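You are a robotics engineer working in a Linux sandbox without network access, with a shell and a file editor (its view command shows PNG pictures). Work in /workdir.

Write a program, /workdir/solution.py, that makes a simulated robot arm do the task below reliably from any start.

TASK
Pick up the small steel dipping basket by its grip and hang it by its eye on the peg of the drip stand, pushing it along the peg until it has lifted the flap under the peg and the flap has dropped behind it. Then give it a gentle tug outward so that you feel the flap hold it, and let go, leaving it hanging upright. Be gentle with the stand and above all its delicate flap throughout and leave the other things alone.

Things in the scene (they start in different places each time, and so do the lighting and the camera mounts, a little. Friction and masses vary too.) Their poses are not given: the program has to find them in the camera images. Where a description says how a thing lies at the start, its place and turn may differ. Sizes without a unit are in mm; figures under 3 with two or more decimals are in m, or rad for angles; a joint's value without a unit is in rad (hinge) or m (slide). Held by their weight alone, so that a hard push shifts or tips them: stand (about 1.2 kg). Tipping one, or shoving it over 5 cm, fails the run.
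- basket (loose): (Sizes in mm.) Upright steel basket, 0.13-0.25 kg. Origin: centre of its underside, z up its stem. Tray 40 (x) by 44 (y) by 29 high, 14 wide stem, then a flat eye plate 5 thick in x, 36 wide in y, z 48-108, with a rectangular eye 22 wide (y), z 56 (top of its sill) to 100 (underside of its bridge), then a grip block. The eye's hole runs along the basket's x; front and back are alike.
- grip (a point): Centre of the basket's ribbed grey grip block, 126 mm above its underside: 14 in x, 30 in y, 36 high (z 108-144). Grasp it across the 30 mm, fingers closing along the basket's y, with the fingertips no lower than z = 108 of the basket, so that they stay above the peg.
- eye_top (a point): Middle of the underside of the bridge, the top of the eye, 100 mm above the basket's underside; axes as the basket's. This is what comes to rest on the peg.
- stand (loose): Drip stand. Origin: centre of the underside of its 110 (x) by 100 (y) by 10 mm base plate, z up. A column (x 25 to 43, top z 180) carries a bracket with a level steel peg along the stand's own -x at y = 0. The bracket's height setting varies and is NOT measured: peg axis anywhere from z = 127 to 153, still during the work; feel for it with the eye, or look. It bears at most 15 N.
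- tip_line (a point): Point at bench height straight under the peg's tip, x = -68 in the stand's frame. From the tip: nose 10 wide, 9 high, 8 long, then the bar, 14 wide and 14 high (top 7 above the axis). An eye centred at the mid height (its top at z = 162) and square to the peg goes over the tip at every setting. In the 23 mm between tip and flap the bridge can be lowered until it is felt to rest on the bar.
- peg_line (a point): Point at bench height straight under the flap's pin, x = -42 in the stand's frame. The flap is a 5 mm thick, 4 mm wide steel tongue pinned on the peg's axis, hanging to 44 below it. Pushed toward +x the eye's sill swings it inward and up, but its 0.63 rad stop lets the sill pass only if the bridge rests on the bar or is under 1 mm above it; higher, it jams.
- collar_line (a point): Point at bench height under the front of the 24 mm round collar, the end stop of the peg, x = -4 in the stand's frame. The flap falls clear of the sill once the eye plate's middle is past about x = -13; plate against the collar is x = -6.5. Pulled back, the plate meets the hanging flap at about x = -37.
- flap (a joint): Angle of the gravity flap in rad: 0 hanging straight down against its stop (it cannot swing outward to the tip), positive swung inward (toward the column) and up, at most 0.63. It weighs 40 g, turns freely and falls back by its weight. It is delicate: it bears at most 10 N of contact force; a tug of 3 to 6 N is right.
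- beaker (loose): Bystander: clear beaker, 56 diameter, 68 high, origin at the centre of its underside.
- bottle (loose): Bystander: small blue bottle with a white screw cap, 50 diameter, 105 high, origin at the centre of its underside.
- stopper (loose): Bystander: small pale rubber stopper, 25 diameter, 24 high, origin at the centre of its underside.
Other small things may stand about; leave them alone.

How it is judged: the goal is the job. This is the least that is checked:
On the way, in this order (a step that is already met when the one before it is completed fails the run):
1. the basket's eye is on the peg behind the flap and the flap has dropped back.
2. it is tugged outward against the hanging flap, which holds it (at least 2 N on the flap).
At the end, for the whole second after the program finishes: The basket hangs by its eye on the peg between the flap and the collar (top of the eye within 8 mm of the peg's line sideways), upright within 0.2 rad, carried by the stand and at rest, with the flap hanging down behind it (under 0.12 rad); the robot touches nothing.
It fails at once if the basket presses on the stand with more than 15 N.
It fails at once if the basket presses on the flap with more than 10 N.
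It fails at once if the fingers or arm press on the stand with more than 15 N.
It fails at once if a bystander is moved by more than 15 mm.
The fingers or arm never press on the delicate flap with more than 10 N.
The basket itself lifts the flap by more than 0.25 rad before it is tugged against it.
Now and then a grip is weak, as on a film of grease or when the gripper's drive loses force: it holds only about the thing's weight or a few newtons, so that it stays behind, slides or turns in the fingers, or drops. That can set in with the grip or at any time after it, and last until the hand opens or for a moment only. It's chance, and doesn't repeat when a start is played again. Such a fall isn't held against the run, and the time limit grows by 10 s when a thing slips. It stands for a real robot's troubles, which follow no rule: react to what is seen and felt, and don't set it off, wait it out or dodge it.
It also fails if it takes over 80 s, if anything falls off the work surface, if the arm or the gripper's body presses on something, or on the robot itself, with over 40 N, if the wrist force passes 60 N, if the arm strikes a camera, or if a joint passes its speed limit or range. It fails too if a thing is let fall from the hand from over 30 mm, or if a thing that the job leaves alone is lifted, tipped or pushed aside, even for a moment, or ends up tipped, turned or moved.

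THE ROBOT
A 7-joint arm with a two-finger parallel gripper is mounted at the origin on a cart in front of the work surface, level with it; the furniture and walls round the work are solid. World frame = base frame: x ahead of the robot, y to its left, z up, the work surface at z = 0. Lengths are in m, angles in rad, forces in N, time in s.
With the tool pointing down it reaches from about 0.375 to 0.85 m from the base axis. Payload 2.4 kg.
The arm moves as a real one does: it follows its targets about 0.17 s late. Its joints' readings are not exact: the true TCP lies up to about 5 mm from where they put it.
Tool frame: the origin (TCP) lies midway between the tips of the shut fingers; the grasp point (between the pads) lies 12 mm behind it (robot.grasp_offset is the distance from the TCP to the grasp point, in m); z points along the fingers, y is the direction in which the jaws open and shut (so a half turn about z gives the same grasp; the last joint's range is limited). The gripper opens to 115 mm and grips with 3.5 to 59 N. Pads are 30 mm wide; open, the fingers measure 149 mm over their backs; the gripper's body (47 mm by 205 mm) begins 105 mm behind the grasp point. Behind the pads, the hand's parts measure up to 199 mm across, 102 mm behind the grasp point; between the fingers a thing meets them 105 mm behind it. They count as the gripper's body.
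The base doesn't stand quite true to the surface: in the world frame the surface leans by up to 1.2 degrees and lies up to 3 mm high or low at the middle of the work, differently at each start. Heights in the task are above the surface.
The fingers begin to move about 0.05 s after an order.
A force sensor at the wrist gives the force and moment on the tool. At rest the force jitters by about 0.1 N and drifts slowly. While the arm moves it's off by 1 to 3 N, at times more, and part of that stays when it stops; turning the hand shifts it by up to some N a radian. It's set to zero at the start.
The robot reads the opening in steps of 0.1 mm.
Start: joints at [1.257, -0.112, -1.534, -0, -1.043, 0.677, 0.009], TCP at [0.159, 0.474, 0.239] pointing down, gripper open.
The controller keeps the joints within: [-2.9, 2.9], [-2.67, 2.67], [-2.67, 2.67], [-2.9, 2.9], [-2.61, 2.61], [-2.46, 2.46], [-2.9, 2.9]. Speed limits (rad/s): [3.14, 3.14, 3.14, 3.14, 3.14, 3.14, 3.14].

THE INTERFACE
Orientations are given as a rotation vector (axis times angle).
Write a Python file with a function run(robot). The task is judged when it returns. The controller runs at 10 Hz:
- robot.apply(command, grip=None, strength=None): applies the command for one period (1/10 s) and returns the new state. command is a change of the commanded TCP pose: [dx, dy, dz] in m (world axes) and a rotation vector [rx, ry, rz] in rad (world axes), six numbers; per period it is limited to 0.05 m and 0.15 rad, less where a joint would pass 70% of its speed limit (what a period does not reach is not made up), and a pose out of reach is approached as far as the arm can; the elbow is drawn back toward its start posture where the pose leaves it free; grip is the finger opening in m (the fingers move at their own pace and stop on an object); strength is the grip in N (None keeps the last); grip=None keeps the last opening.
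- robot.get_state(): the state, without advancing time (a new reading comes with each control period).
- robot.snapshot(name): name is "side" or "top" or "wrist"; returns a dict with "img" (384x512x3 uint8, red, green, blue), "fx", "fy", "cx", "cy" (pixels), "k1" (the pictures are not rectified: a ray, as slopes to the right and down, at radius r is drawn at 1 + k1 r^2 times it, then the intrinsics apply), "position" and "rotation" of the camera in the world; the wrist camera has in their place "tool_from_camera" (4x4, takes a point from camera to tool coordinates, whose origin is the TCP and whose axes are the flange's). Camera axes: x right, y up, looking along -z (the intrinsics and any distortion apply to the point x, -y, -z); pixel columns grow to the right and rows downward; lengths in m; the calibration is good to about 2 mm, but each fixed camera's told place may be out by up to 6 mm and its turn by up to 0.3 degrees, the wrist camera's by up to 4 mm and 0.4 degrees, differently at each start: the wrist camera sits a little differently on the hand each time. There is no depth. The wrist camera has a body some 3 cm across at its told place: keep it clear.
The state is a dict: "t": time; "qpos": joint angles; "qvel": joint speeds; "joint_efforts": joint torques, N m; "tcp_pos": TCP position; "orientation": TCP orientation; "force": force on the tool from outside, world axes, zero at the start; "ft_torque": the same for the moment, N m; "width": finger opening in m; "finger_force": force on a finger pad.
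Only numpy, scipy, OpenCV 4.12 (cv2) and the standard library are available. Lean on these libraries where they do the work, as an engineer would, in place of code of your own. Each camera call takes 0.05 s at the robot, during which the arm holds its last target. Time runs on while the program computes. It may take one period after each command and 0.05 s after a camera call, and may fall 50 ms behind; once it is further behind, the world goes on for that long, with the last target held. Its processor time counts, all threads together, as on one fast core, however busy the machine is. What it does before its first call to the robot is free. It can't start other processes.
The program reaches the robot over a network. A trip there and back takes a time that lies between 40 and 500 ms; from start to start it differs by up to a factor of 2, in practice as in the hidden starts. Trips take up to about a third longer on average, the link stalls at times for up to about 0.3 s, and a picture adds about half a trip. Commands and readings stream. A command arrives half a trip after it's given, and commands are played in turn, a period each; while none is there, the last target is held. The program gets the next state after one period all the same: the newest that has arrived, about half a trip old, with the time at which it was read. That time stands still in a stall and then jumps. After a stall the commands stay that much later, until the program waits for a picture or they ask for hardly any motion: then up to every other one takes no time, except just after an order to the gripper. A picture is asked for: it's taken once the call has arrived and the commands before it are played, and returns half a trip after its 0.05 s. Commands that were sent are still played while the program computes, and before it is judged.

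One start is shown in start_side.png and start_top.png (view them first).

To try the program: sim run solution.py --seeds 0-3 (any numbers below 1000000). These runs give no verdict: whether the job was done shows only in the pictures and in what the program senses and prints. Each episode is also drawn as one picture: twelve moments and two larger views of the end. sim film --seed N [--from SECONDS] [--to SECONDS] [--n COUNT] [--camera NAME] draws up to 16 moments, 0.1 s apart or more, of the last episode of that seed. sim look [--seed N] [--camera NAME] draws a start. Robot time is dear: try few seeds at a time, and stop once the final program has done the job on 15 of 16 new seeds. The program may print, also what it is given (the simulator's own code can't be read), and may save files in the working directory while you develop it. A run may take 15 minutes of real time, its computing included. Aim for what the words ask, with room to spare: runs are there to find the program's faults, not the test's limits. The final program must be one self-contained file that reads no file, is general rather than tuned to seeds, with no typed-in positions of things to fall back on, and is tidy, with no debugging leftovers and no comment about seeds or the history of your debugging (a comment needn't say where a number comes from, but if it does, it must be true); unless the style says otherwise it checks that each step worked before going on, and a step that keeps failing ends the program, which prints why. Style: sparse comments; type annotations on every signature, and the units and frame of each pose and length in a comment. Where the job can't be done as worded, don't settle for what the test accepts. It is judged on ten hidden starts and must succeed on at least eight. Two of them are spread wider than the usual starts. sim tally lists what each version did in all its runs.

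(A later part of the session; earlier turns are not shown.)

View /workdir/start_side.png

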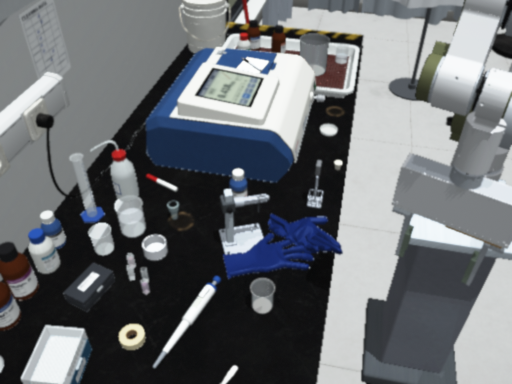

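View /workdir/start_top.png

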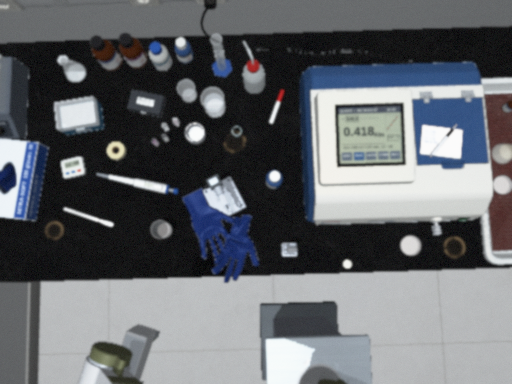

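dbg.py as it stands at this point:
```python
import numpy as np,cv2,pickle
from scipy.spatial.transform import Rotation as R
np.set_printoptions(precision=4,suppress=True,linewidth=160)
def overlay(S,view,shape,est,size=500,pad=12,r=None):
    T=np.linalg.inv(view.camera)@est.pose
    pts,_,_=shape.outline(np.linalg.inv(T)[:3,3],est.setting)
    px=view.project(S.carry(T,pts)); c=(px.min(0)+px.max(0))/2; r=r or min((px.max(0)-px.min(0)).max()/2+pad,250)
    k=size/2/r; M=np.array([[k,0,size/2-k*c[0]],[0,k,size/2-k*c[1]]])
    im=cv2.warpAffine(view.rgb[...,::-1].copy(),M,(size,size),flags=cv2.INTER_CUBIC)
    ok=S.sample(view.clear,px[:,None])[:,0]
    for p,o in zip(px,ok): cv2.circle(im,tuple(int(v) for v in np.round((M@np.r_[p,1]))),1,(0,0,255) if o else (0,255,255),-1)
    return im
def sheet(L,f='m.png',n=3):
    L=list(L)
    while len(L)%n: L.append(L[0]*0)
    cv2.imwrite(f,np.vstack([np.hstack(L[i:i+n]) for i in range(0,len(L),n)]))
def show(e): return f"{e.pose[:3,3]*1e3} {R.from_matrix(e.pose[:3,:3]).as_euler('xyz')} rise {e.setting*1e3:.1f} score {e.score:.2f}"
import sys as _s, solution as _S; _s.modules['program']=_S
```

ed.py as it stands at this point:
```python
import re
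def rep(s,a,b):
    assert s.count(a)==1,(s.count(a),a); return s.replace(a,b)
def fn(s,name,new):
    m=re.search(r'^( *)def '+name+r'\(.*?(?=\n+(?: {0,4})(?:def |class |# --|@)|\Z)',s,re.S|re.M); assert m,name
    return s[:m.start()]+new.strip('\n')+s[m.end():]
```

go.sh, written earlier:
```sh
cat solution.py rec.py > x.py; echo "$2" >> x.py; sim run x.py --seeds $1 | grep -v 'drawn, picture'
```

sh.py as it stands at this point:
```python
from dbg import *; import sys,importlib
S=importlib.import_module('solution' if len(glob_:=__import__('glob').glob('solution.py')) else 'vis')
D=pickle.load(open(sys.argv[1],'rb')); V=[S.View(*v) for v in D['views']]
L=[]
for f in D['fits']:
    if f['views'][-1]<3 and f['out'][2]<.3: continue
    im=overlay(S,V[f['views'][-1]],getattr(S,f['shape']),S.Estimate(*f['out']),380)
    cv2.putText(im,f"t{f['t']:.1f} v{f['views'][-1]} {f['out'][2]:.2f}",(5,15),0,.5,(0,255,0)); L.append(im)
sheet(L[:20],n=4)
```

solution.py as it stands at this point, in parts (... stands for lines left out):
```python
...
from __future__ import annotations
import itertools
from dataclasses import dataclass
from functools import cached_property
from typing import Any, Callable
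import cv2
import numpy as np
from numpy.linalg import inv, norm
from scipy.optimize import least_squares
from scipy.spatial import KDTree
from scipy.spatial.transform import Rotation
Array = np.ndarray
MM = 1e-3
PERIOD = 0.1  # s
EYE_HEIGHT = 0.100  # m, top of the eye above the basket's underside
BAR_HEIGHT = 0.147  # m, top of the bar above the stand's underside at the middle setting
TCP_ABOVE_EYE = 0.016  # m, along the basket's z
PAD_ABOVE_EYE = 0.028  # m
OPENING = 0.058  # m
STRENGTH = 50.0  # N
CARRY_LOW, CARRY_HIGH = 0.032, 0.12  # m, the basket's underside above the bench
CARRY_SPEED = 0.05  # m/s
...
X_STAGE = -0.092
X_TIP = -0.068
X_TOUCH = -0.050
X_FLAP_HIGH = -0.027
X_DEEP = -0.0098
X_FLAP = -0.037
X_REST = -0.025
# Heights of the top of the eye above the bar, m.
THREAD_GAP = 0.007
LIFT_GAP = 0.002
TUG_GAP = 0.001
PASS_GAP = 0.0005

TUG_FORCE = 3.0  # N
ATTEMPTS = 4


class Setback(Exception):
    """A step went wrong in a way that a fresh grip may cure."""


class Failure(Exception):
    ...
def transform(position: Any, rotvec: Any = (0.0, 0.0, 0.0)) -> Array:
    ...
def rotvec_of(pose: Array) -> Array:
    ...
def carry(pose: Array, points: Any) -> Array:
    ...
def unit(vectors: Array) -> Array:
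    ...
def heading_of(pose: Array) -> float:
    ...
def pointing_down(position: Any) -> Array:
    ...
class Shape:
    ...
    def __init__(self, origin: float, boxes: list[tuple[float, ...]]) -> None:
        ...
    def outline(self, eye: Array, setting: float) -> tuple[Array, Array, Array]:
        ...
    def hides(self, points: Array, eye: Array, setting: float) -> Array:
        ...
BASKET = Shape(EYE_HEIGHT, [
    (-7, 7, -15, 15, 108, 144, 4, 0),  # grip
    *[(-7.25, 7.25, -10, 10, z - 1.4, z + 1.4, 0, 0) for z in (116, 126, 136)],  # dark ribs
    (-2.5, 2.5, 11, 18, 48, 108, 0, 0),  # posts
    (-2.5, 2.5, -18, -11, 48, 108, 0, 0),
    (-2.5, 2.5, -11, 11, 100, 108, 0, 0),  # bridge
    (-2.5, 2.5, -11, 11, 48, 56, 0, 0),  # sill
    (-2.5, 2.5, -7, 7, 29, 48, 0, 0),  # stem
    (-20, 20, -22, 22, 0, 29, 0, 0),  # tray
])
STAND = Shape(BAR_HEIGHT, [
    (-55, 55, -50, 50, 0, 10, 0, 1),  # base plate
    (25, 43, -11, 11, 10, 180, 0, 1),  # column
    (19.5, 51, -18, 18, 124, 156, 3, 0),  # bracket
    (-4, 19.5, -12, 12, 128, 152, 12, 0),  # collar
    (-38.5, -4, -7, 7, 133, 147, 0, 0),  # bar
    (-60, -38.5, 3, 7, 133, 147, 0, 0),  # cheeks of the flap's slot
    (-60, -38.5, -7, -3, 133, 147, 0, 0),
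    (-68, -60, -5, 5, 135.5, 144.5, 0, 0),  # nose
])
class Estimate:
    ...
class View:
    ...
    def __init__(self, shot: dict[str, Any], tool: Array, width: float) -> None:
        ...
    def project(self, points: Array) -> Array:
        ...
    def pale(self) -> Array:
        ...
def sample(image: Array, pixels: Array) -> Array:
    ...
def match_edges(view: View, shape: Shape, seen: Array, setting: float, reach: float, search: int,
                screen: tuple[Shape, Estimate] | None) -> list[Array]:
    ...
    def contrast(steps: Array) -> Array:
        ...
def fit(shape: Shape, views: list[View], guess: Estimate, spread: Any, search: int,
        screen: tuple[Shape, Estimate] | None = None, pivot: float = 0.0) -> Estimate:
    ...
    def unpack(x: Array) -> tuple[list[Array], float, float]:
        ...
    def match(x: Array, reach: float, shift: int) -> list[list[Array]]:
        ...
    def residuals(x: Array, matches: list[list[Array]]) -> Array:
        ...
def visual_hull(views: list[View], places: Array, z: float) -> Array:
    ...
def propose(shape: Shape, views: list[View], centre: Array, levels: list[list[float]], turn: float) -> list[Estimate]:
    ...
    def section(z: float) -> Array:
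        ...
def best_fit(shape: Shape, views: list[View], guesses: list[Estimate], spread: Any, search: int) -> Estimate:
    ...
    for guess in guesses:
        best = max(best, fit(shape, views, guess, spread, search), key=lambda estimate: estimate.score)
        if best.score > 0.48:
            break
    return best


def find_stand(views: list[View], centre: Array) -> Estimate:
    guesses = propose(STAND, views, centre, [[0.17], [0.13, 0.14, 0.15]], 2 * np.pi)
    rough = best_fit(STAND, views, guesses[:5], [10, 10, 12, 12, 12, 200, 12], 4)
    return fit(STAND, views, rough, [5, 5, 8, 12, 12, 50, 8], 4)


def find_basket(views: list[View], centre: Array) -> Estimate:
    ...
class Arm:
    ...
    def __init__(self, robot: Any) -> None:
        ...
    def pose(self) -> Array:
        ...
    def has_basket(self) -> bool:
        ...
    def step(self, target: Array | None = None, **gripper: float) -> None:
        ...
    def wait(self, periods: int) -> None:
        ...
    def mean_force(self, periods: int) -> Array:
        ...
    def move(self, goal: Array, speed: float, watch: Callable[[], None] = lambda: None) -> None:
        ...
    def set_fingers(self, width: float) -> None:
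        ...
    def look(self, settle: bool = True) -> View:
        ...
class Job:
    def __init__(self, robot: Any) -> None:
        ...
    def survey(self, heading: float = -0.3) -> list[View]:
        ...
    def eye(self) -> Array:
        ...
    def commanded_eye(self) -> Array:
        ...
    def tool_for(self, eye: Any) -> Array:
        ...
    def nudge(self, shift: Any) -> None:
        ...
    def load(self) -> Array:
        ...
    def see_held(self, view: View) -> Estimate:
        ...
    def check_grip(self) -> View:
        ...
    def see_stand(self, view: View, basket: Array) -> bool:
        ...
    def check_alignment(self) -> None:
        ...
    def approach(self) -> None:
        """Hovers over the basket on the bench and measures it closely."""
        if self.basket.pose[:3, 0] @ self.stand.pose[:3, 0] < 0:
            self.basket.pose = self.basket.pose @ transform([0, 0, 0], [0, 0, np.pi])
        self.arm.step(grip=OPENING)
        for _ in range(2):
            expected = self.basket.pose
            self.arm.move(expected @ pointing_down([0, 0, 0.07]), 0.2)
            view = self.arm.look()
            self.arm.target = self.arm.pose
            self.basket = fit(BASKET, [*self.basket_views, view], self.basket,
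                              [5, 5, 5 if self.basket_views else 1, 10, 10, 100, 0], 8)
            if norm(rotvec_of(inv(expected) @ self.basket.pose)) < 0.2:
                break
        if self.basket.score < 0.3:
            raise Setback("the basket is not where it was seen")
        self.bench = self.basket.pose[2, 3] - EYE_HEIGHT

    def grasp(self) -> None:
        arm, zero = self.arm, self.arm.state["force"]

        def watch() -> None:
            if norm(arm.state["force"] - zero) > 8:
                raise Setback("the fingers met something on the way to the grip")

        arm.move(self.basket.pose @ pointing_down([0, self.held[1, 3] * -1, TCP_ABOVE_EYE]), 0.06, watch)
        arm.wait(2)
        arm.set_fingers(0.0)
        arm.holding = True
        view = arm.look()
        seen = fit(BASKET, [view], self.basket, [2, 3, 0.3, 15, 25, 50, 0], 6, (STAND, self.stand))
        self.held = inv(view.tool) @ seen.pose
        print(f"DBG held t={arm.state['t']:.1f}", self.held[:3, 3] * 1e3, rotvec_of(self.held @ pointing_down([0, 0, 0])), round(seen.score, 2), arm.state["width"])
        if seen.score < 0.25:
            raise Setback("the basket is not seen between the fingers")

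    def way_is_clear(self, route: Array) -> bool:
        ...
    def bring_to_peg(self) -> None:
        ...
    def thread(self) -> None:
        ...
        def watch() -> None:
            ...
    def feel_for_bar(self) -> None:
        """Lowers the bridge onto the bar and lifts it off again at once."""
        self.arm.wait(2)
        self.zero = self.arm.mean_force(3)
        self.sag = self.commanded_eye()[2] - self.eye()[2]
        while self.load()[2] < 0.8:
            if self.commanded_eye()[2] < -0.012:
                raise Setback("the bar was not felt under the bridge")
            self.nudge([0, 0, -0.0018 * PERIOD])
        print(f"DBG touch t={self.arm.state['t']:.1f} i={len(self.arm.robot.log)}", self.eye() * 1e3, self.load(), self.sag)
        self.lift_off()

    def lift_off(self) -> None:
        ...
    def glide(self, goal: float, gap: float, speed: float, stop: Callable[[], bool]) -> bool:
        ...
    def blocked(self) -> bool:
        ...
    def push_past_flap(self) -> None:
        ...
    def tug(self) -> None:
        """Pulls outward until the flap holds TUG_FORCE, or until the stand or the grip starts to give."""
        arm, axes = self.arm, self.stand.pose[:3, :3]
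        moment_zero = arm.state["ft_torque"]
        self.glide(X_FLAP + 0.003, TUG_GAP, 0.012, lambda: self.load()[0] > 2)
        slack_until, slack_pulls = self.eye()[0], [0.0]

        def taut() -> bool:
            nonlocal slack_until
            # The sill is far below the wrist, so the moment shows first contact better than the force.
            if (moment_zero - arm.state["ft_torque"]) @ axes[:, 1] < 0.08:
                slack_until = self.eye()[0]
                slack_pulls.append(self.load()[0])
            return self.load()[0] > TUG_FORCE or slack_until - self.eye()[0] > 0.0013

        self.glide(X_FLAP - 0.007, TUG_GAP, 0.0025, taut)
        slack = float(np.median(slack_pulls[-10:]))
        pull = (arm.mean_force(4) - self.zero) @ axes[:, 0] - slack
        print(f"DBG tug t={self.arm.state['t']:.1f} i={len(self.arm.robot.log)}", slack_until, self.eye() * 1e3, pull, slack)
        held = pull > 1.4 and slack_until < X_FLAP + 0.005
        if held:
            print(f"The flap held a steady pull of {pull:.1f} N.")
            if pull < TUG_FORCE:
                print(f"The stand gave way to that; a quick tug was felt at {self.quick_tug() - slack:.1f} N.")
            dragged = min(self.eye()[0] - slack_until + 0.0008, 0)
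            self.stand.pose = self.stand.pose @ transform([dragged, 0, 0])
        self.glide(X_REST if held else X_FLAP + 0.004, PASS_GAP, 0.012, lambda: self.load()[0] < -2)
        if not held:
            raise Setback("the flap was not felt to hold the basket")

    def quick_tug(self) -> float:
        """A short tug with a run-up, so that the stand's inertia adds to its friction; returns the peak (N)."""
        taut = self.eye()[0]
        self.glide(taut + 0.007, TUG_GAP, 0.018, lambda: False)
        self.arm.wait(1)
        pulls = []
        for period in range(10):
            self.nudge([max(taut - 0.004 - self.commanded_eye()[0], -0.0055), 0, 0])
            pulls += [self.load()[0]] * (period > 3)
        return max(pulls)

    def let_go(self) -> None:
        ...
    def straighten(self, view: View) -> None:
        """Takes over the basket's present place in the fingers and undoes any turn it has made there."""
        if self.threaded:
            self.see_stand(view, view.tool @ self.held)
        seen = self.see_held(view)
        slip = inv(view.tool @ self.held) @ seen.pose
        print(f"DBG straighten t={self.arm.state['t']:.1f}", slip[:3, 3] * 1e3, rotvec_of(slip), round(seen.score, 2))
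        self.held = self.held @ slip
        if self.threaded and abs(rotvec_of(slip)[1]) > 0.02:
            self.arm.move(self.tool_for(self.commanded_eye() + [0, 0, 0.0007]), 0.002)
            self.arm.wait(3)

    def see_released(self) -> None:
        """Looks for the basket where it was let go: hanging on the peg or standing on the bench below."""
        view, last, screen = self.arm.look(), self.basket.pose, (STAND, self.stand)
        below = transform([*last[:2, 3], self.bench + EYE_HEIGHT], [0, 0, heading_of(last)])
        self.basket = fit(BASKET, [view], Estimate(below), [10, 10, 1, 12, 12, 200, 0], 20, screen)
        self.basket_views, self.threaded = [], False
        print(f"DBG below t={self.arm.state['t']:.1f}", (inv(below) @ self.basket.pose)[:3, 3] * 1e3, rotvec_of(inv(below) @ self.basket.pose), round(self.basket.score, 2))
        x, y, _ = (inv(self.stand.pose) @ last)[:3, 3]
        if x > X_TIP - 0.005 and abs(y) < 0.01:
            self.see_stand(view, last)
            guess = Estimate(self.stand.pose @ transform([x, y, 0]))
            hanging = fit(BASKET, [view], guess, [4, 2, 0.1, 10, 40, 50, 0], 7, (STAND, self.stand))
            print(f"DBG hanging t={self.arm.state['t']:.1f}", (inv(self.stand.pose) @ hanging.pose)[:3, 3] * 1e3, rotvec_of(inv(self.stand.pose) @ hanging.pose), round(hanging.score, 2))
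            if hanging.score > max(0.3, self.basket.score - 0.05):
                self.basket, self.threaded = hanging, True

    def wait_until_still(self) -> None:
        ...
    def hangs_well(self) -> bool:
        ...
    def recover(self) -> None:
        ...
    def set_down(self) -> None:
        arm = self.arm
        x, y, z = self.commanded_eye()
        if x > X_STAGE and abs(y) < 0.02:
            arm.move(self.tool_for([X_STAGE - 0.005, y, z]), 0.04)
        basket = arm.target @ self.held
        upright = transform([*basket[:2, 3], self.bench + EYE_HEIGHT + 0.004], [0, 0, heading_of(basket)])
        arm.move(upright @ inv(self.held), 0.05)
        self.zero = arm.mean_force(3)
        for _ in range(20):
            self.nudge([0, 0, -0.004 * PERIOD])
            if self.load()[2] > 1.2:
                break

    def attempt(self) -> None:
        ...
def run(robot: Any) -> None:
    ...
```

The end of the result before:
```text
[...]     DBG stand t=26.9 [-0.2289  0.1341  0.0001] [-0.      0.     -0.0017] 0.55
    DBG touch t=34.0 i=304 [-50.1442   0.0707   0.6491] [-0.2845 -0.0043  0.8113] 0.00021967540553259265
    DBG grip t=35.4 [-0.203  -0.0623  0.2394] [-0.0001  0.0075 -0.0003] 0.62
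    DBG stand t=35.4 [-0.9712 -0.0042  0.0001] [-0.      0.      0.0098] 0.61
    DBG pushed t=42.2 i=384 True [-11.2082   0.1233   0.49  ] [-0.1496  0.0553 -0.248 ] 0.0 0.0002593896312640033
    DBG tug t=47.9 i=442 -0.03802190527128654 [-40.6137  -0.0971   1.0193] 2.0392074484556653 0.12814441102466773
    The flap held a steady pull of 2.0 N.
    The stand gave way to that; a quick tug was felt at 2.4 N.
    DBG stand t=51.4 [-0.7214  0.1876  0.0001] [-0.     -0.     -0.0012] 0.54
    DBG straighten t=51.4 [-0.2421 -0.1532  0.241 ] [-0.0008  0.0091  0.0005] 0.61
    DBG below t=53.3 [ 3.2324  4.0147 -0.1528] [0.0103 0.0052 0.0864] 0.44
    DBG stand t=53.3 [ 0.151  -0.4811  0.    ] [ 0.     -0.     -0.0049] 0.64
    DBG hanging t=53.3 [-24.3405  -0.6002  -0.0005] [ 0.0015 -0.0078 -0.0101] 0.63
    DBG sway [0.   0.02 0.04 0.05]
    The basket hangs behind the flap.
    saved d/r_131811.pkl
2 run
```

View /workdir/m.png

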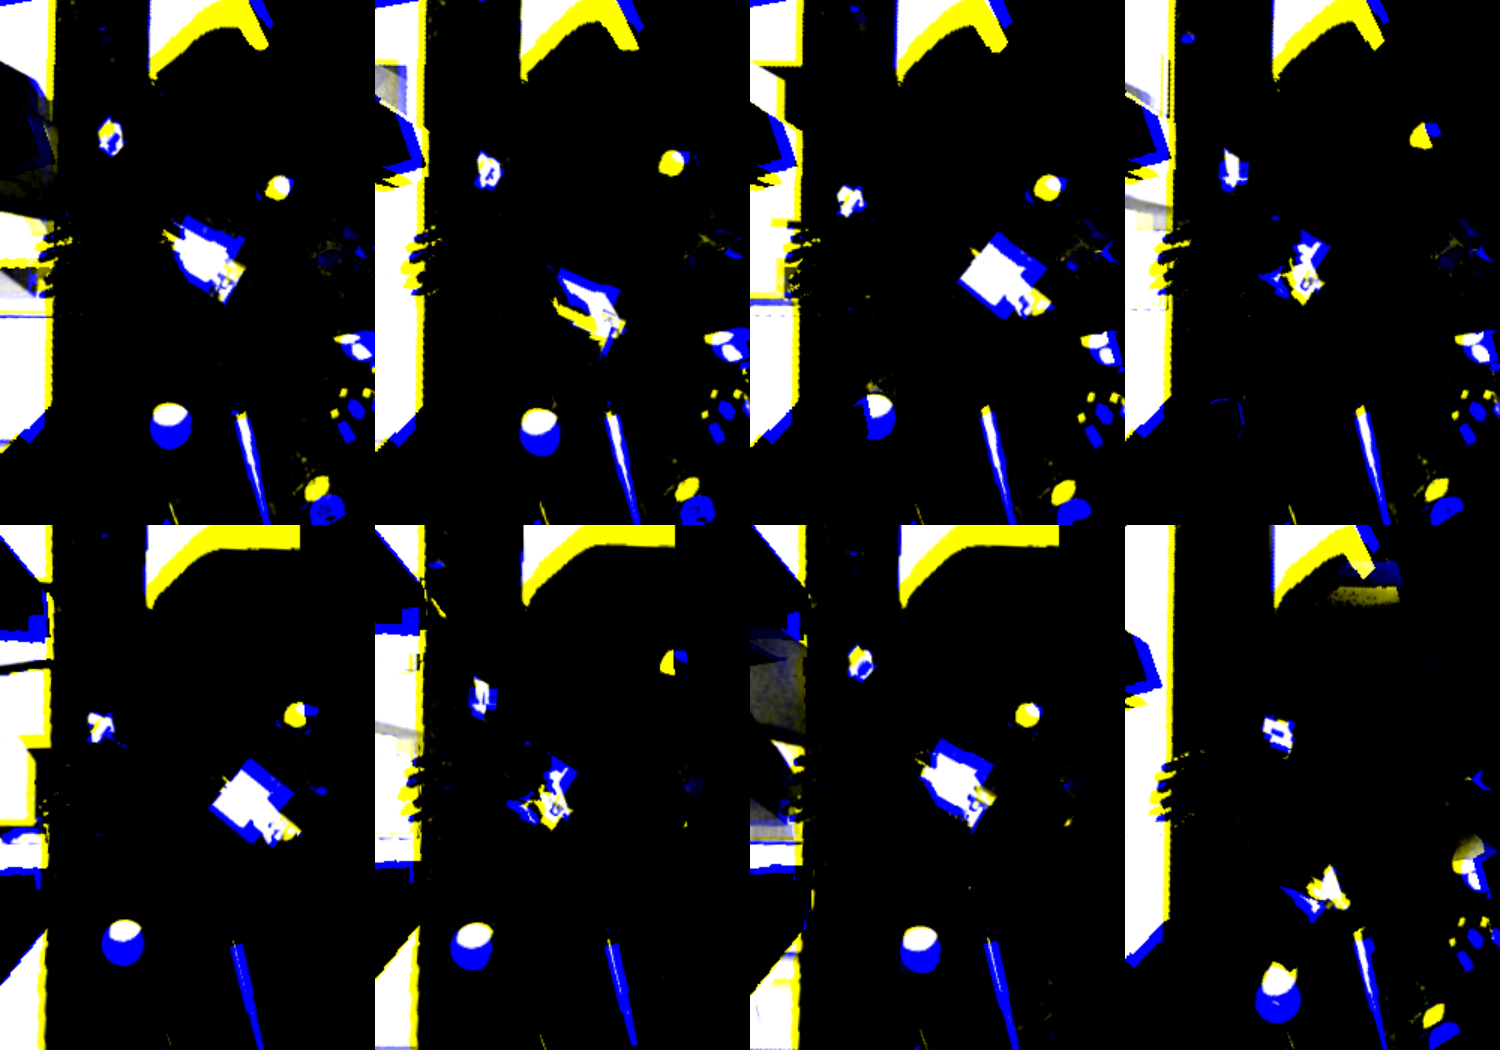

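```bash
cd /workdir; python3 - <<'E'
from dbg import *
import solution as S
D=pickle.load(open('d/r_029854.pkl','rb')); V=[S.View(*v) for v in D['views']]
L=[]
for f in D['fits']:
    if f['shape']=='BASKET' and f['a'][0]>0 and (13<f['t']<28.6 or 32<f['t']<36.1 or 66<f['t']<67):
        im=overlay(S,V[f['views'][-1]],S.BASKET,S.Estimate(*f['out']),380,pad=20)
        cv2.putText(im,f"t{f['t']:.1f} v{f['views'][-1]} {f['out'][2]:.2f}",(5,15),0,.5,(0,255,0)); L.append(im)
sheet(L[:12],n=4)
for i,l in enumerate(D['log']):
    if 29.5<l['t']<31.3 or 69.5<l['t']<71.5 or 63.5<l['t']<65: print(i,round(l['t'],2),l['tcp_pos'],l['force'],l['ft_torque'],l['width'],round(l['finger_force'],1),l['k'])
E
```

View /workdir/m.png

```text
248 29.57 [0.4911 0.1996 0.123 ] [ 0.8208 -0.324  -1.639 ] [-0.07    0.0261  0.01  ] 0.029315 49.9 {}
249 29.67 [0.4914 0.1991 0.1177] [ 0.521  -0.2767 -2.0633] [-0.1031  0.0137  0.0045] 0.029315 49.9 {}
250 29.76 [0.4916 0.199  0.1137] [-0.0526 -0.9818  6.3526] [-0.1287 -0.008  -0.009 ] 0.029315 50.0 {}
251 29.87 [0.4937 0.1999 0.1135] [-0.7415 -0.3052 15.5706] [-0.0442  0.663   0.0098] 0.029315 50.0 {}
252 29.97 [0.4946 0.2004 0.1134] [-0.868  -0.5124 19.9282] [-0.074   0.8467  0.0181] 0.029315 50.0 {}
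253 30.07 [0.4949 0.2005 0.1134] [-1.0983 -0.4497 21.4379] [-0.079   0.9101  0.0237] 0.029315 50.0 {}
254 30.17 [0.495  0.2006 0.1134] [-1.2576 -0.428  21.8093] [-0.0863  0.9405  0.0224] 0.029315 50.0 {'grip': 0.058, 'strength': 50.0}
255 30.25 [0.4951 0.2007 0.1133] [-1.106  -0.5105 22.169 ] [-0.0798  0.9573  0.0187] 0.029315 50.0 {}
256 30.37 [0.4932 0.1994 0.1086] [ 0.2734  0.0884 -1.6707] [-0.1158  0.0718  0.0087] 0.036179 0.0 {}
257 30.47 [0.4935 0.1998 0.1087] [1.9721 0.7917 0.5686] [ 0.0031 -0.1069  0.0166] 0.047905 0.0 {}
258 30.54 [0.4928 0.1991 0.1083] [ 0.9142 -0.4926 -0.0621] [-0.1182  0.0452  0.0103] 0.055484000000000006 0.0 {}
259 30.66 [0.4932 0.1993 0.1086] [ 1.431  -0.1837  0.3634] [-0.0901 -0.0068  0.0047] 0.057772000000000004 0.0 {}
260 30.76 [0.4924 0.199  0.1079] [ 0.3339 -0.244  -0.8244] [-0.0876  0.0933  0.0142] 0.057915 0.0 {}
261 30.86 [0.4931 0.1993 0.1086] [ 0.9181 -0.4133  0.2967] [-0.0815  0.0118  0.008 ] 0.058058000000000005 0.0 {}
262 30.96 [0.4919 0.1988 0.108 ] [ 1.1751 -0.158  -0.7448] [-0.0589 -0.0185  0.0142] 0.058058000000000005 0.0 {}
263 31.07 [0.4889 0.1976 0.1104] [ 0.4926 -0.6373 -0.8451] [-0.0908  0.0347  0.0091] 0.058058000000000005 0.0 {}
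264 31.17 [0.4903 0.1981 0.1192] [ 0.7312 -0.6379 -0.0491] [-0.0807  0.0233  0.0067] 0.058058000000000005 0.0 {}
265 31.27 [0.4917 0.1987 0.1299] [ 0.5028 -1.0738 -0.2708] [-0.0938  0.0164 -0.0068] 0.058058000000000005 0.0 {}
566 63.57 [0.5367 0.2273 0.1469] [ 0.8652 -0.1675 -1.7696] [-0.0675 -0.0531  0.0063] 0.029744 42.4 {}
567 63.65 [0.5365 0.2273 0.1469] [ 0.5395 -0.4468 -1.7144] [-0.0591 -0.0511  0.0107] 0.029744 42.4 {}
568 63.77 [0.5363 0.2272 0.1469] [ 0.9203 -0.241  -1.8479] [-0.0463 -0.0856  0.0056] 0.029744 42.4 {}
569 63.87 [0.5363 0.2271 0.147 ] [ 0.8122 -0.0349 -1.877 ] [-0.0166 -0.1336  0.0061] 0.029744 42.4 {}
570 63.97 [0.536 0.227 0.147] [ 1.0558 -0.1138 -1.7362] [-0.0168 -0.1469  0.0066] 0.029744 42.4 {}
571 64.07 [0.5358 0.2269 0.147 ] [ 0.9716 -0.2335 -1.7098] [-0.0158 -0.1435  0.0029] 0.029744 42.4 {}
572 64.17 [0.5355 0.2267 0.147 ] [ 1.1507 -0.3448 -1.8728] [-0.0114 -0.1457  0.0127] 0.029744 42.4 {}
573 64.26 [0.5352 0.2266 0.1469] [ 1.0076 -0.1443 -1.8144] [-0.0067 -0.1463  0.0009] 0.029744 42.4 {}
574 64.36 [0.535  0.2264 0.1469] [ 0.9085 -0.2084 -1.7148] [-0.0052 -0.1463  0.0046] 0.029744 42.4 {}
575 64.47 [0.5347 0.2263 0.1469] [ 1.1544 -0.016  -1.8181] [-0.0012 -0.1406  0.0031] 0.029744 42.4 {}
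576 64.56 [0.5345 0.2262 0.1469] [ 0.9859 -0.1929 -1.5354] [-0.001  -0.1537  0.0042] 0.029744 42.4 {}
577 64.66 [0.5343 0.2261 0.1469] [ 1.0392 -0.1239 -1.269 ] [ 0.005  -0.1592  0.0102] 0.029744 42.4 {}
578 64.77 [0.5342 0.226  0.1469] [ 1.0886  0.1033 -1.6336] [ 0.0018 -0.1638  0.0028] 0.029744 42.4 {}
579 64.87 [0.5341 0.2259 0.1469] [ 1.1335 -0.1363 -1.5679] [ 0.0066 -0.1614  0.0095] 0.029744 42.4 {}
580 64.97 [0.5341 0.226  0.1469] [ 1.0932  0.0478 -1.4266] [ 0.0135 -0.1644  0.0139] 0.029744 42.4 {}
620 69.58 [0.542  0.2305 0.1512] [ 0.7653 -0.5844 -0.5176] [-0.0692 -0.0576  0.0066] 0.058058000000000005 0.0 {}
621 69.7 [0.5423 0.2301 0.1473] [ 0.7601  0.1025 -0.2412] [-0.052  -0.0617  0.0141] 0.058058000000000005 0.0 {'grip': 0.0, 'strength': 50.0}
622 69.78 [0.5426 0.2301 0.1463] [ 0.6788 -0.2346 -0.3209] [-0.0614 -0.06    0.0102] 0.058058000000000005 0.0 {}
623 69.89 [0.543  0.2302 0.1463] [ 0.7253 -0.585  -0.1541] [-0.0695 -0.0614 -0.0005] 0.057486 0.0 {}
624 69.96 [0.543  0.2302 0.1462] [ 0.8945 -0.5878 -0.2325] [-0.0701 -0.0569  0.0069] 0.052195000000000005 0.0 {}
625 70.09 [0.5429 0.2301 0.1461] [ 0.6744 -0.3341 -0.239 ] [-0.0685 -0.049   0.0043] 0.036465000000000004 0.0 {}
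626 70.18 [0.5429 0.2302 0.1461] [ 0.8262 -0.1633 -0.1588] [-0.0622 -0.0557  0.0041] 0.029744 50.0 {}
627 70.3 [0.5429 0.2302 0.1461] [ 0.8214 -0.1338 -0.0632] [-0.048  -0.0527  0.0131] 0.029744 50.0 {}
628 70.39 [0.5429 0.2302 0.1461] [ 0.413  -0.0791  0.6438] [-0.0138 -0.0001  0.0005] 0.029887 7.9 {}
629 70.5 [0.5428 0.2302 0.1458] [ 0.584  -0.0052  0.3273] [ 0.0007 -0.0301  0.0113] 0.03003 5.4 {}
630 70.6 [0.5428 0.2302 0.1458] [0.5476 0.0165 0.3301] [-0.0112 -0.0179  0.0049] 0.03003 5.3 {}
631 70.7 [0.5428 0.2302 0.1458] [ 0.4965 -0.2281  0.1796] [-0.0119 -0.0193  0.0103] 0.03003 5.3 {}
632 71.15 [0.5429 0.2302 0.1457] [ 0.3967 -0.1704 -0.2367] [-0.008  -0.0063 -0.0022] 0.03003 5.3 {}
633 71.25 [0.5429 0.2303 0.1457] [ 0.6223 -0.1164  0.0326] [-0.0088 -0.0104 -0.0005] 0.03003 5.3 {'grip': 0.058, 'strength': 50.0}
634 71.34 [0.5429 0.2302 0.1457] [ 0.6549  0.0984 -0.2996] [-0.007   0.0015  0.0018] 0.03003 5.3 {}
635 71.42 [0.543  0.2302 0.1457] [ 0.8334 -0.2943 -0.3337] [-0.0654 -0.0568  0.0013] 0.032604 0.0 {}
```

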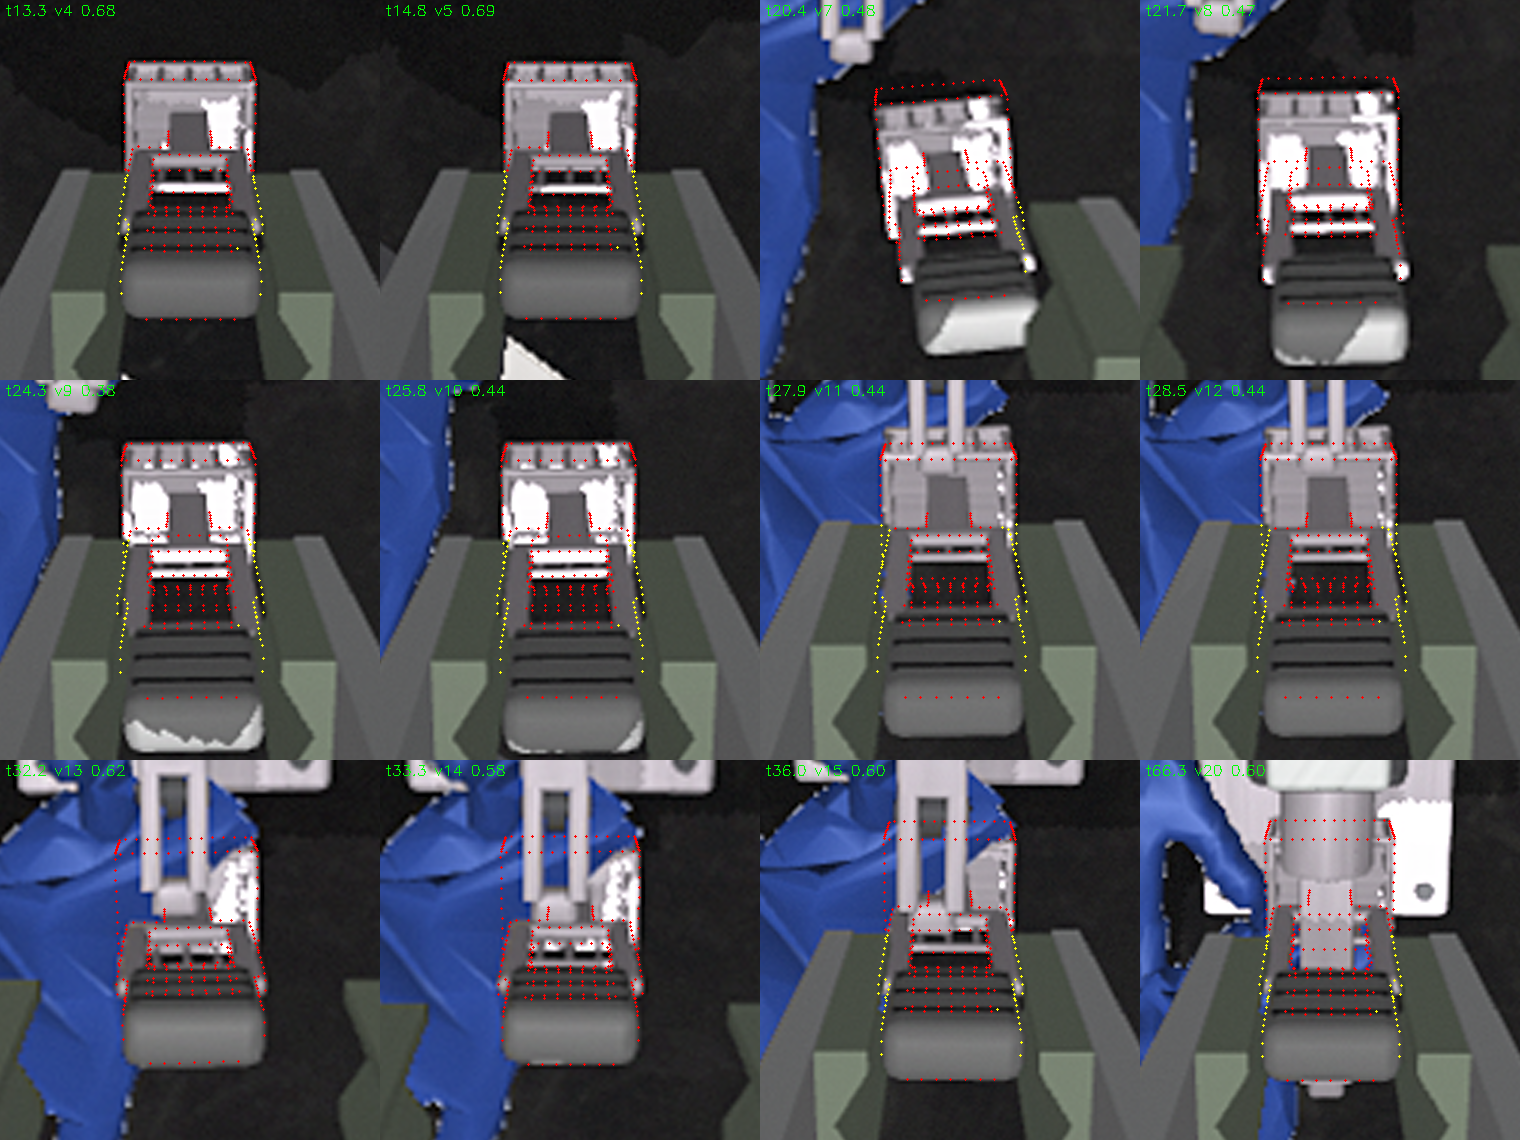

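```bash
cd /workdir; python3 - <<'E'
from ed import *
s=open('solution.py').read()
s=rep(s,'''def find_stand(''','''def refit_basket(views: list[View], guess: Estimate, spread: Any, search: int, stand: Estimate) -> Estimate:
    """Fits the basket from several starts along its x, where its ribs and rails can mimic one another."""
    first = fit(BASKET, views, guess, spread, search, (STAND, stand))
    shift = (inv(guess.pose) @ first.pose)[:3, 3] * [1, 1, 0]
    turn = rotvec_of(inv(guess.pose) @ first.pose) * [0, 0, 1]
    starts = [Estimate(guess.pose @ transform(shift, turn) @ transform([x * MM, 0, 0])) for x in (-10, -6, -3, 3, 6, 10)]
    others = [fit(BASKET, views, start, spread, 2, (STAND, stand)) for start in starts if first.score < 0.56]
    return max([first, *others], key=lambda estimate: estimate.score)


def find_stand(''')
s=rep(s,'''fit(BASKET, [*self.basket_views, view], self.basket,
                              [5, 5, 5 if self.basket_views else 1, 10, 10, 100, 0], 8)''','''refit_basket([*self.basket_views, view], self.basket,
                                       [5, 5, 5 if self.basket_views else 1, 10, 10, 100, 0], 8, self.stand)''')
s=rep(s,"fit(BASKET, [view], self.basket, [2, 3, 0.3, 15, 25, 50, 0], 6, (STAND, self.stand))","refit_basket([view], self.basket, [2, 3, 0.3, 15, 25, 50, 0], 6, self.stand)")
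s=rep(s,"fit(BASKET, [view], Estimate(below), [10, 10, 1, 12, 12, 200, 0], 20, screen)","refit_basket([view], Estimate(below), [10, 10, 1, 12, 12, 200, 0], 20, self.stand)")
s=rep(s,"view, last, screen = self.arm.look(), self.basket.pose, (STAND, self.stand)","view, last = self.arm.look(), self.basket.pose")
s=rep(s,"fit(BASKET, [view], guess, [4, 2, 0.1, 10, 40, 50, 0], 7, (STAND, self.stand))","refit_basket([view], guess, [4, 2, 0.1, 10, 40, 50, 0], 7, self.stand)")
s=rep(s,"        self.held = self.held @ slip\n","        slip[2, 3] = min(slip[2, 3], 0)\n        self.held = self.held @ slip\n")
s=rep(s,"EYE_HEIGHT + 0.004]","EYE_HEIGHT + 0.005]")
s=rep(s,'''        self.zero = arm.mean_force(3)
        for _ in range(20):''','''        arm.wait(2)
        self.zero = arm.mean_force(2)
        for _ in range(22):''')
s=rep(s,"ATTEMPTS = 4","LEAST_TUG = 2.1  # N\nATTEMPTS = 6")
s=rep(s,'''        cells = [''','''        near &= places[..., 0] > 0.39  # nearer the robot the pale floor beyond the bench's edge fills the hull
        cells = [''')
i=s.index("        held = pull > 1.4"); j=s.index("    def quick_tug")
s=s[:i]+'''        peak = pull if slack_until < X_FLAP + 0.005 else 0.0
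        if peak > 1.4:
            for enough in (TUG_FORCE, LEAST_TUG + 0.3):
                if peak < enough:
                    peak = max(peak, self.quick_tug() - slack)
            print(f"Pull on the flap: {pull:.1f} N steady, {peak:.1f} N at most.")
            dragged = min(self.eye()[0] - slack_until + 0.0008, 0)
            self.stand.pose = self.stand.pose @ transform([dragged, 0, 0])
        self.glide(X_REST if peak > 1.4 else X_FLAP + 0.005, PASS_GAP, 0.012, lambda: self.load()[0] < -2)
        if peak < LEAST_TUG:
            raise Setback("the flap was not felt to hold the basket")

'''+s[j:]
open('solution.py','w').write(s)
E
python3 - <<'E'
from dbg import *
import solution as S,time
D=pickle.load(open('d/r_029854.pkl','rb')); V=[S.View(*v) for v in D['views']]
p=None
for l in D['log']:
    f=round(l['finger_force'])
    if f!=p: print(round(l['t'],1),f,end=' | '); p=f
print()
st=S.Estimate(*[f for f in D['fits'] if f['shape']=='STAND'][-1]['out'])
for f in D['fits']:
    if f['shape']=='BASKET' and f['a'][0]>0 and 20<f['t']<25:
        t=time.time();e=S.refit_basket([V[i] for i in f['views']],S.Estimate(*f['guess']),f['spread'],f['a'][0],st); print(show(S.Estimate(*f['out'])),'->',show(e),time.time()-t)
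E
bash go.sh 10-13 | grep -v 'DBG stand'
```

```text
0.1 0 | 12.6 50 | 12.8 24 | 12.9 19 | 16.5 50 | 18.2 0 | 23.6 50 | 30.4 0 | 35.2 50 | 39.5 42 | 66.6 0 | 70.2 50 | 70.4 8 | 70.5 5 | 71.4 0 | 
[480.5105 161.9978  94.568 ] [-0.0166  0.0439  0.6101] rise 0.0 score 0.48 -> [472.9855 154.2956  94.7042] [0.0053 0.0003 0.6332] rise 0.0 score 0.65 0.1504518985748291
[480.5569 161.3923  94.0145] [-0.0096  0.0593  0.6158] rise 0.0 score 0.47 -> [473.7098 155.5841  94.893 ] [0.0011 0.027  0.621 ] rise 0.0 score 0.52 0.1321258544921875
[477.8854 159.8432  94.1759] [-0.0042  0.0831  0.6234] rise 0.0 score 0.38 -> [469.8448 153.9153  94.8147] [-0.0039  0.0428  0.6293] rise 0.0 score 0.58 0.12685728073120117
seed 10: ran (53.59 s, 1.25 s of it while the program computed)
  peaks (forces smoothed over 0.04 s; joint_speed as a share of its limit): {'wrist_N': 3.81, 'joint_speed': 0.47}
  printed:
    DBG held t=12.8 [-0.0187  1.3355 16.4249] [ 0.007   0.002  -0.0032] 0.69 0.029744
    DBG corridor [np.int64(0), np.int64(0)]
    DBG grip t=14.2 [ 0.1103  0.0586 -0.1133] [-0.0009 -0.0039 -0.0003] 0.69
    DBG grip t=17.2 [ 0.153   0.1166 -0.0946] [-0.0005 -0.0041 -0.0006] 0.66
    DBG grip t=18.4 [ 0.1926  0.1324 -0.0296] [-0.0004 -0.0043 -0.0004] 0.64
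    DBG touch t=28.3 i=250 [-49.8388  -0.1293  -4.1799] [ 0.0225 -0.1856  1.3355] -0.0003378401117233032
    DBG grip t=29.8 [-0.1298  0.1691 -0.0379] [0.0002 0.0034 0.0006] 0.62
    DBG pushed t=36.6 i=331 True [-10.863   -0.0347   0.4921] [-0.1719  0.082   0.4844] 0.0 -0.00027580085021870537
    DBG tug t=42.6 i=391 -0.037990479307613505 [-40.919   -0.1052   1.0449] 2.321053398146355 0.04224411685534416
    Pull on the flap: 2.3 N steady, 2.6 N at most.
    DBG straighten t=46.1 [-0.1652  0.4705 -0.0657] [0.0038 0.0033 0.0006] 0.63
    DBG below t=48.0 [-13.6265  -1.4237   0.0312] [ 0.007  -0.0033 -0.0459] 0.43
    DBG hanging t=48.0 [-25.217    0.1218   0.0009] [0.0068 0.0039 0.0077] 0.61
    DBG sway [ 0.    0.1   0.08 -0.35 -0.28 -0.15  0.04  0.08 -0.25  0.1   0.08  0.12 -0.03]
    The basket hangs behind the flap.
    saved d/r_047001.pkl
seed 11: ran (50.37 s, 1.28 s of it while the program computed)
  peaks (forces smoothed over 0.04 s; joint_speed as a share of its limit): {'wrist_N': 3.28, 'joint_speed': 0.49}
  printed:
    DBG held t=13.1 [ 0.9656 -1.0747 15.8387] [-0.0065 -0.0089 -0.0113] 0.6 0.029744
    DBG corridor [np.int64(1), np.int64(2)]
    DBG grip t=14.7 [-0.1695 -0.0162 -0.4154] [ 0.0002 -0.0003  0.0004] 0.63
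    DBG grip t=19.1 [-0.1202  0.0665 -0.3092] [ 0.0005 -0.0001 -0.0013] 0.63
    DBG grip t=20.5 [-0.0844  0.0017 -0.2035] [ 0.0002 -0.0004 -0.0015] 0.61
    DBG touch t=28.0 i=245 [-50.308   -0.2902   0.1734] [-0.1864 -0.2688  0.8808] 0.00025448955231337916
    DBG grip t=29.6 [-0.2498  0.0024  0.0269] [ 0.      0.0047 -0.0007] 0.61
    DBG pushed t=36.2 i=325 True [-11.2938  -0.0584   0.4921] [-0.0681 -0.3819 -0.0561] 0.0 0.00028542539249625003
    DBG tug t=41.9 i=382 -0.03781177852392159 [-40.6924   0.0148   1.0457] 2.388226781255971 0.0736276622876502
    Pull on the flap: 2.4 N steady, 2.7 N at most.
    DBG straighten t=45.3 [-0.2896 -0.0187  0.0635] [-0.0003  0.0054 -0.0011] 0.61
    DBG below t=47.3 [-11.3113  -3.6479   0.1829] [-0.0155 -0.0082  0.0257] 0.48
    DBG hanging t=47.3 [-25.1328   0.3671   0.0003] [-0.0107 -0.0024 -0.0184] 0.58
    DBG sway [ 0.   -0.21 -0.29 -0.3  -0.31]
    The basket hangs behind the flap.
    saved d/r_090009.pkl
seed 12: ran (53.37 s, 0.76 s of it while the program computed)
  peaks (forces smoothed over 0.04 s; joint_speed as a share of its limit): {'wrist_N': 4.42, 'joint_speed': 0.47}
  printed:
    DBG held t=13.0 [ 0.9897  0.1763 16.1457] [-0.0019 -0.0025  0.0053] 0.66 0.029744
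    DBG corridor [np.int64(0), np.int64(0)]
    DBG grip t=14.4 [0.1095 0.0328 0.1174] [ 0.0004 -0.002  -0.0017] 0.63
    DBG grip t=18.2 [ 0.0282  0.037  -0.1954] [ 0.0004 -0.002  -0.0012] 0.7
    DBG grip t=19.6 [ 0.0404  0.0019 -0.1364] [ 0.0004 -0.0019 -0.0005] 0.67
    DBG touch t=28.5 i=255 [-50.0163  -0.0555  -2.2515] [-0.0443  0.1658  1.2958] -6.572090097275995e-05
    DBG grip t=30.2 [-0.1343  0.0425 -0.0954] [ 0.0005  0.0029 -0.0001] 0.65
    DBG pushed t=37.2 i=339 True [-11.3164   0.0635   0.488 ] [0.3179 0.2391 0.3593] 0.0 -2.1526088652242967e-07
    DBG tug t=43.4 i=401 -0.038503137687088386 [-41.3594  -0.3149   1.1743] 2.7221351144626365 0.2112336456076812
    Pull on the flap: 2.7 N steady, 3.4 N at most.
    DBG straighten t=47.1 [-0.1454 -0.0297 -0.0865] [-0.      0.0037 -0.0001] 0.64
    DBG below t=49.4 [-13.9801   2.6438  -0.0486] [-0.0038 -0.0068 -0.0003] 0.42
    DBG hanging t=49.4 [-25.2221   0.0489   0.0017] [0.0028 0.0038 0.0078] 0.61
    DBG sway [ 0.   -0.62 -0.36  0.03 -0.11  0.04 -0.03]
    The basket hangs behind the flap.
    saved d/r_077929.pkl
seed 13: ran (52.23 s, 2.19 s of it while the program computed)
  peaks (forces smoothed over 0.04 s; joint_speed as a share of its limit): {'wrist_N': 4.19, 'joint_speed': 0.49}
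  printed:
    DBG held t=16.2 [ 0.7656 -1.5779 16.0209] [-0.0049 -0.0051 -0.009 ] 0.59 0.029744
    DBG corridor [np.int64(0), np.int64(0)]
    DBG grip t=17.5 [-0.1399 -0.0482 -0.3052] [0.0005 0.0005 0.0005] 0.59
    DBG grip t=22.0 [-0.237  -0.0372 -0.3253] [ 0.0003  0.0013 -0.0015] 0.61
    DBG grip t=23.5 [-0.2538 -0.0515 -0.3385] [ 0.0004  0.0015 -0.002 ] 0.61
    DBG touch t=29.8 i=249 [-50.0099  -0.0318   2.2287] [-0.1545 -0.0647  1.3861] 2.197256735331915e-05
    DBG grip t=31.3 [-0.3124 -0.0632 -0.1959] [ 0.0003  0.0038 -0.0018] 0.58
    DBG pushed t=38.2 i=331 True [-10.9449   0.136    0.4868] [ 0.1098  0.0145 -0.2075] 0.0 6.839511303338811e-05
    DBG tug t=43.9 i=388 -0.037090397879915235 [-39.6999  -0.1859   1.1633] 2.8219733948287087 0.37804052640338537
    Pull on the flap: 2.8 N steady, 3.5 N at most.
    DBG straighten t=47.4 [-0.2814 -0.103   0.0591] [-0.0006  0.0055 -0.0014] 0.6
    DBG below t=49.4 [-11.4314   0.5343   0.1735] [-0.0012 -0.0013 -0.0017] 0.44
    DBG hanging t=49.4 [-25.2804  -1.0287  -0.0009] [-0.0022  0.0088 -0.001 ] 0.56
    DBG sway [ 0.   -0.1  -0.2  -0.09]
    The basket hangs behind the flap.
    saved d/r_888344.pkl
4 run
```

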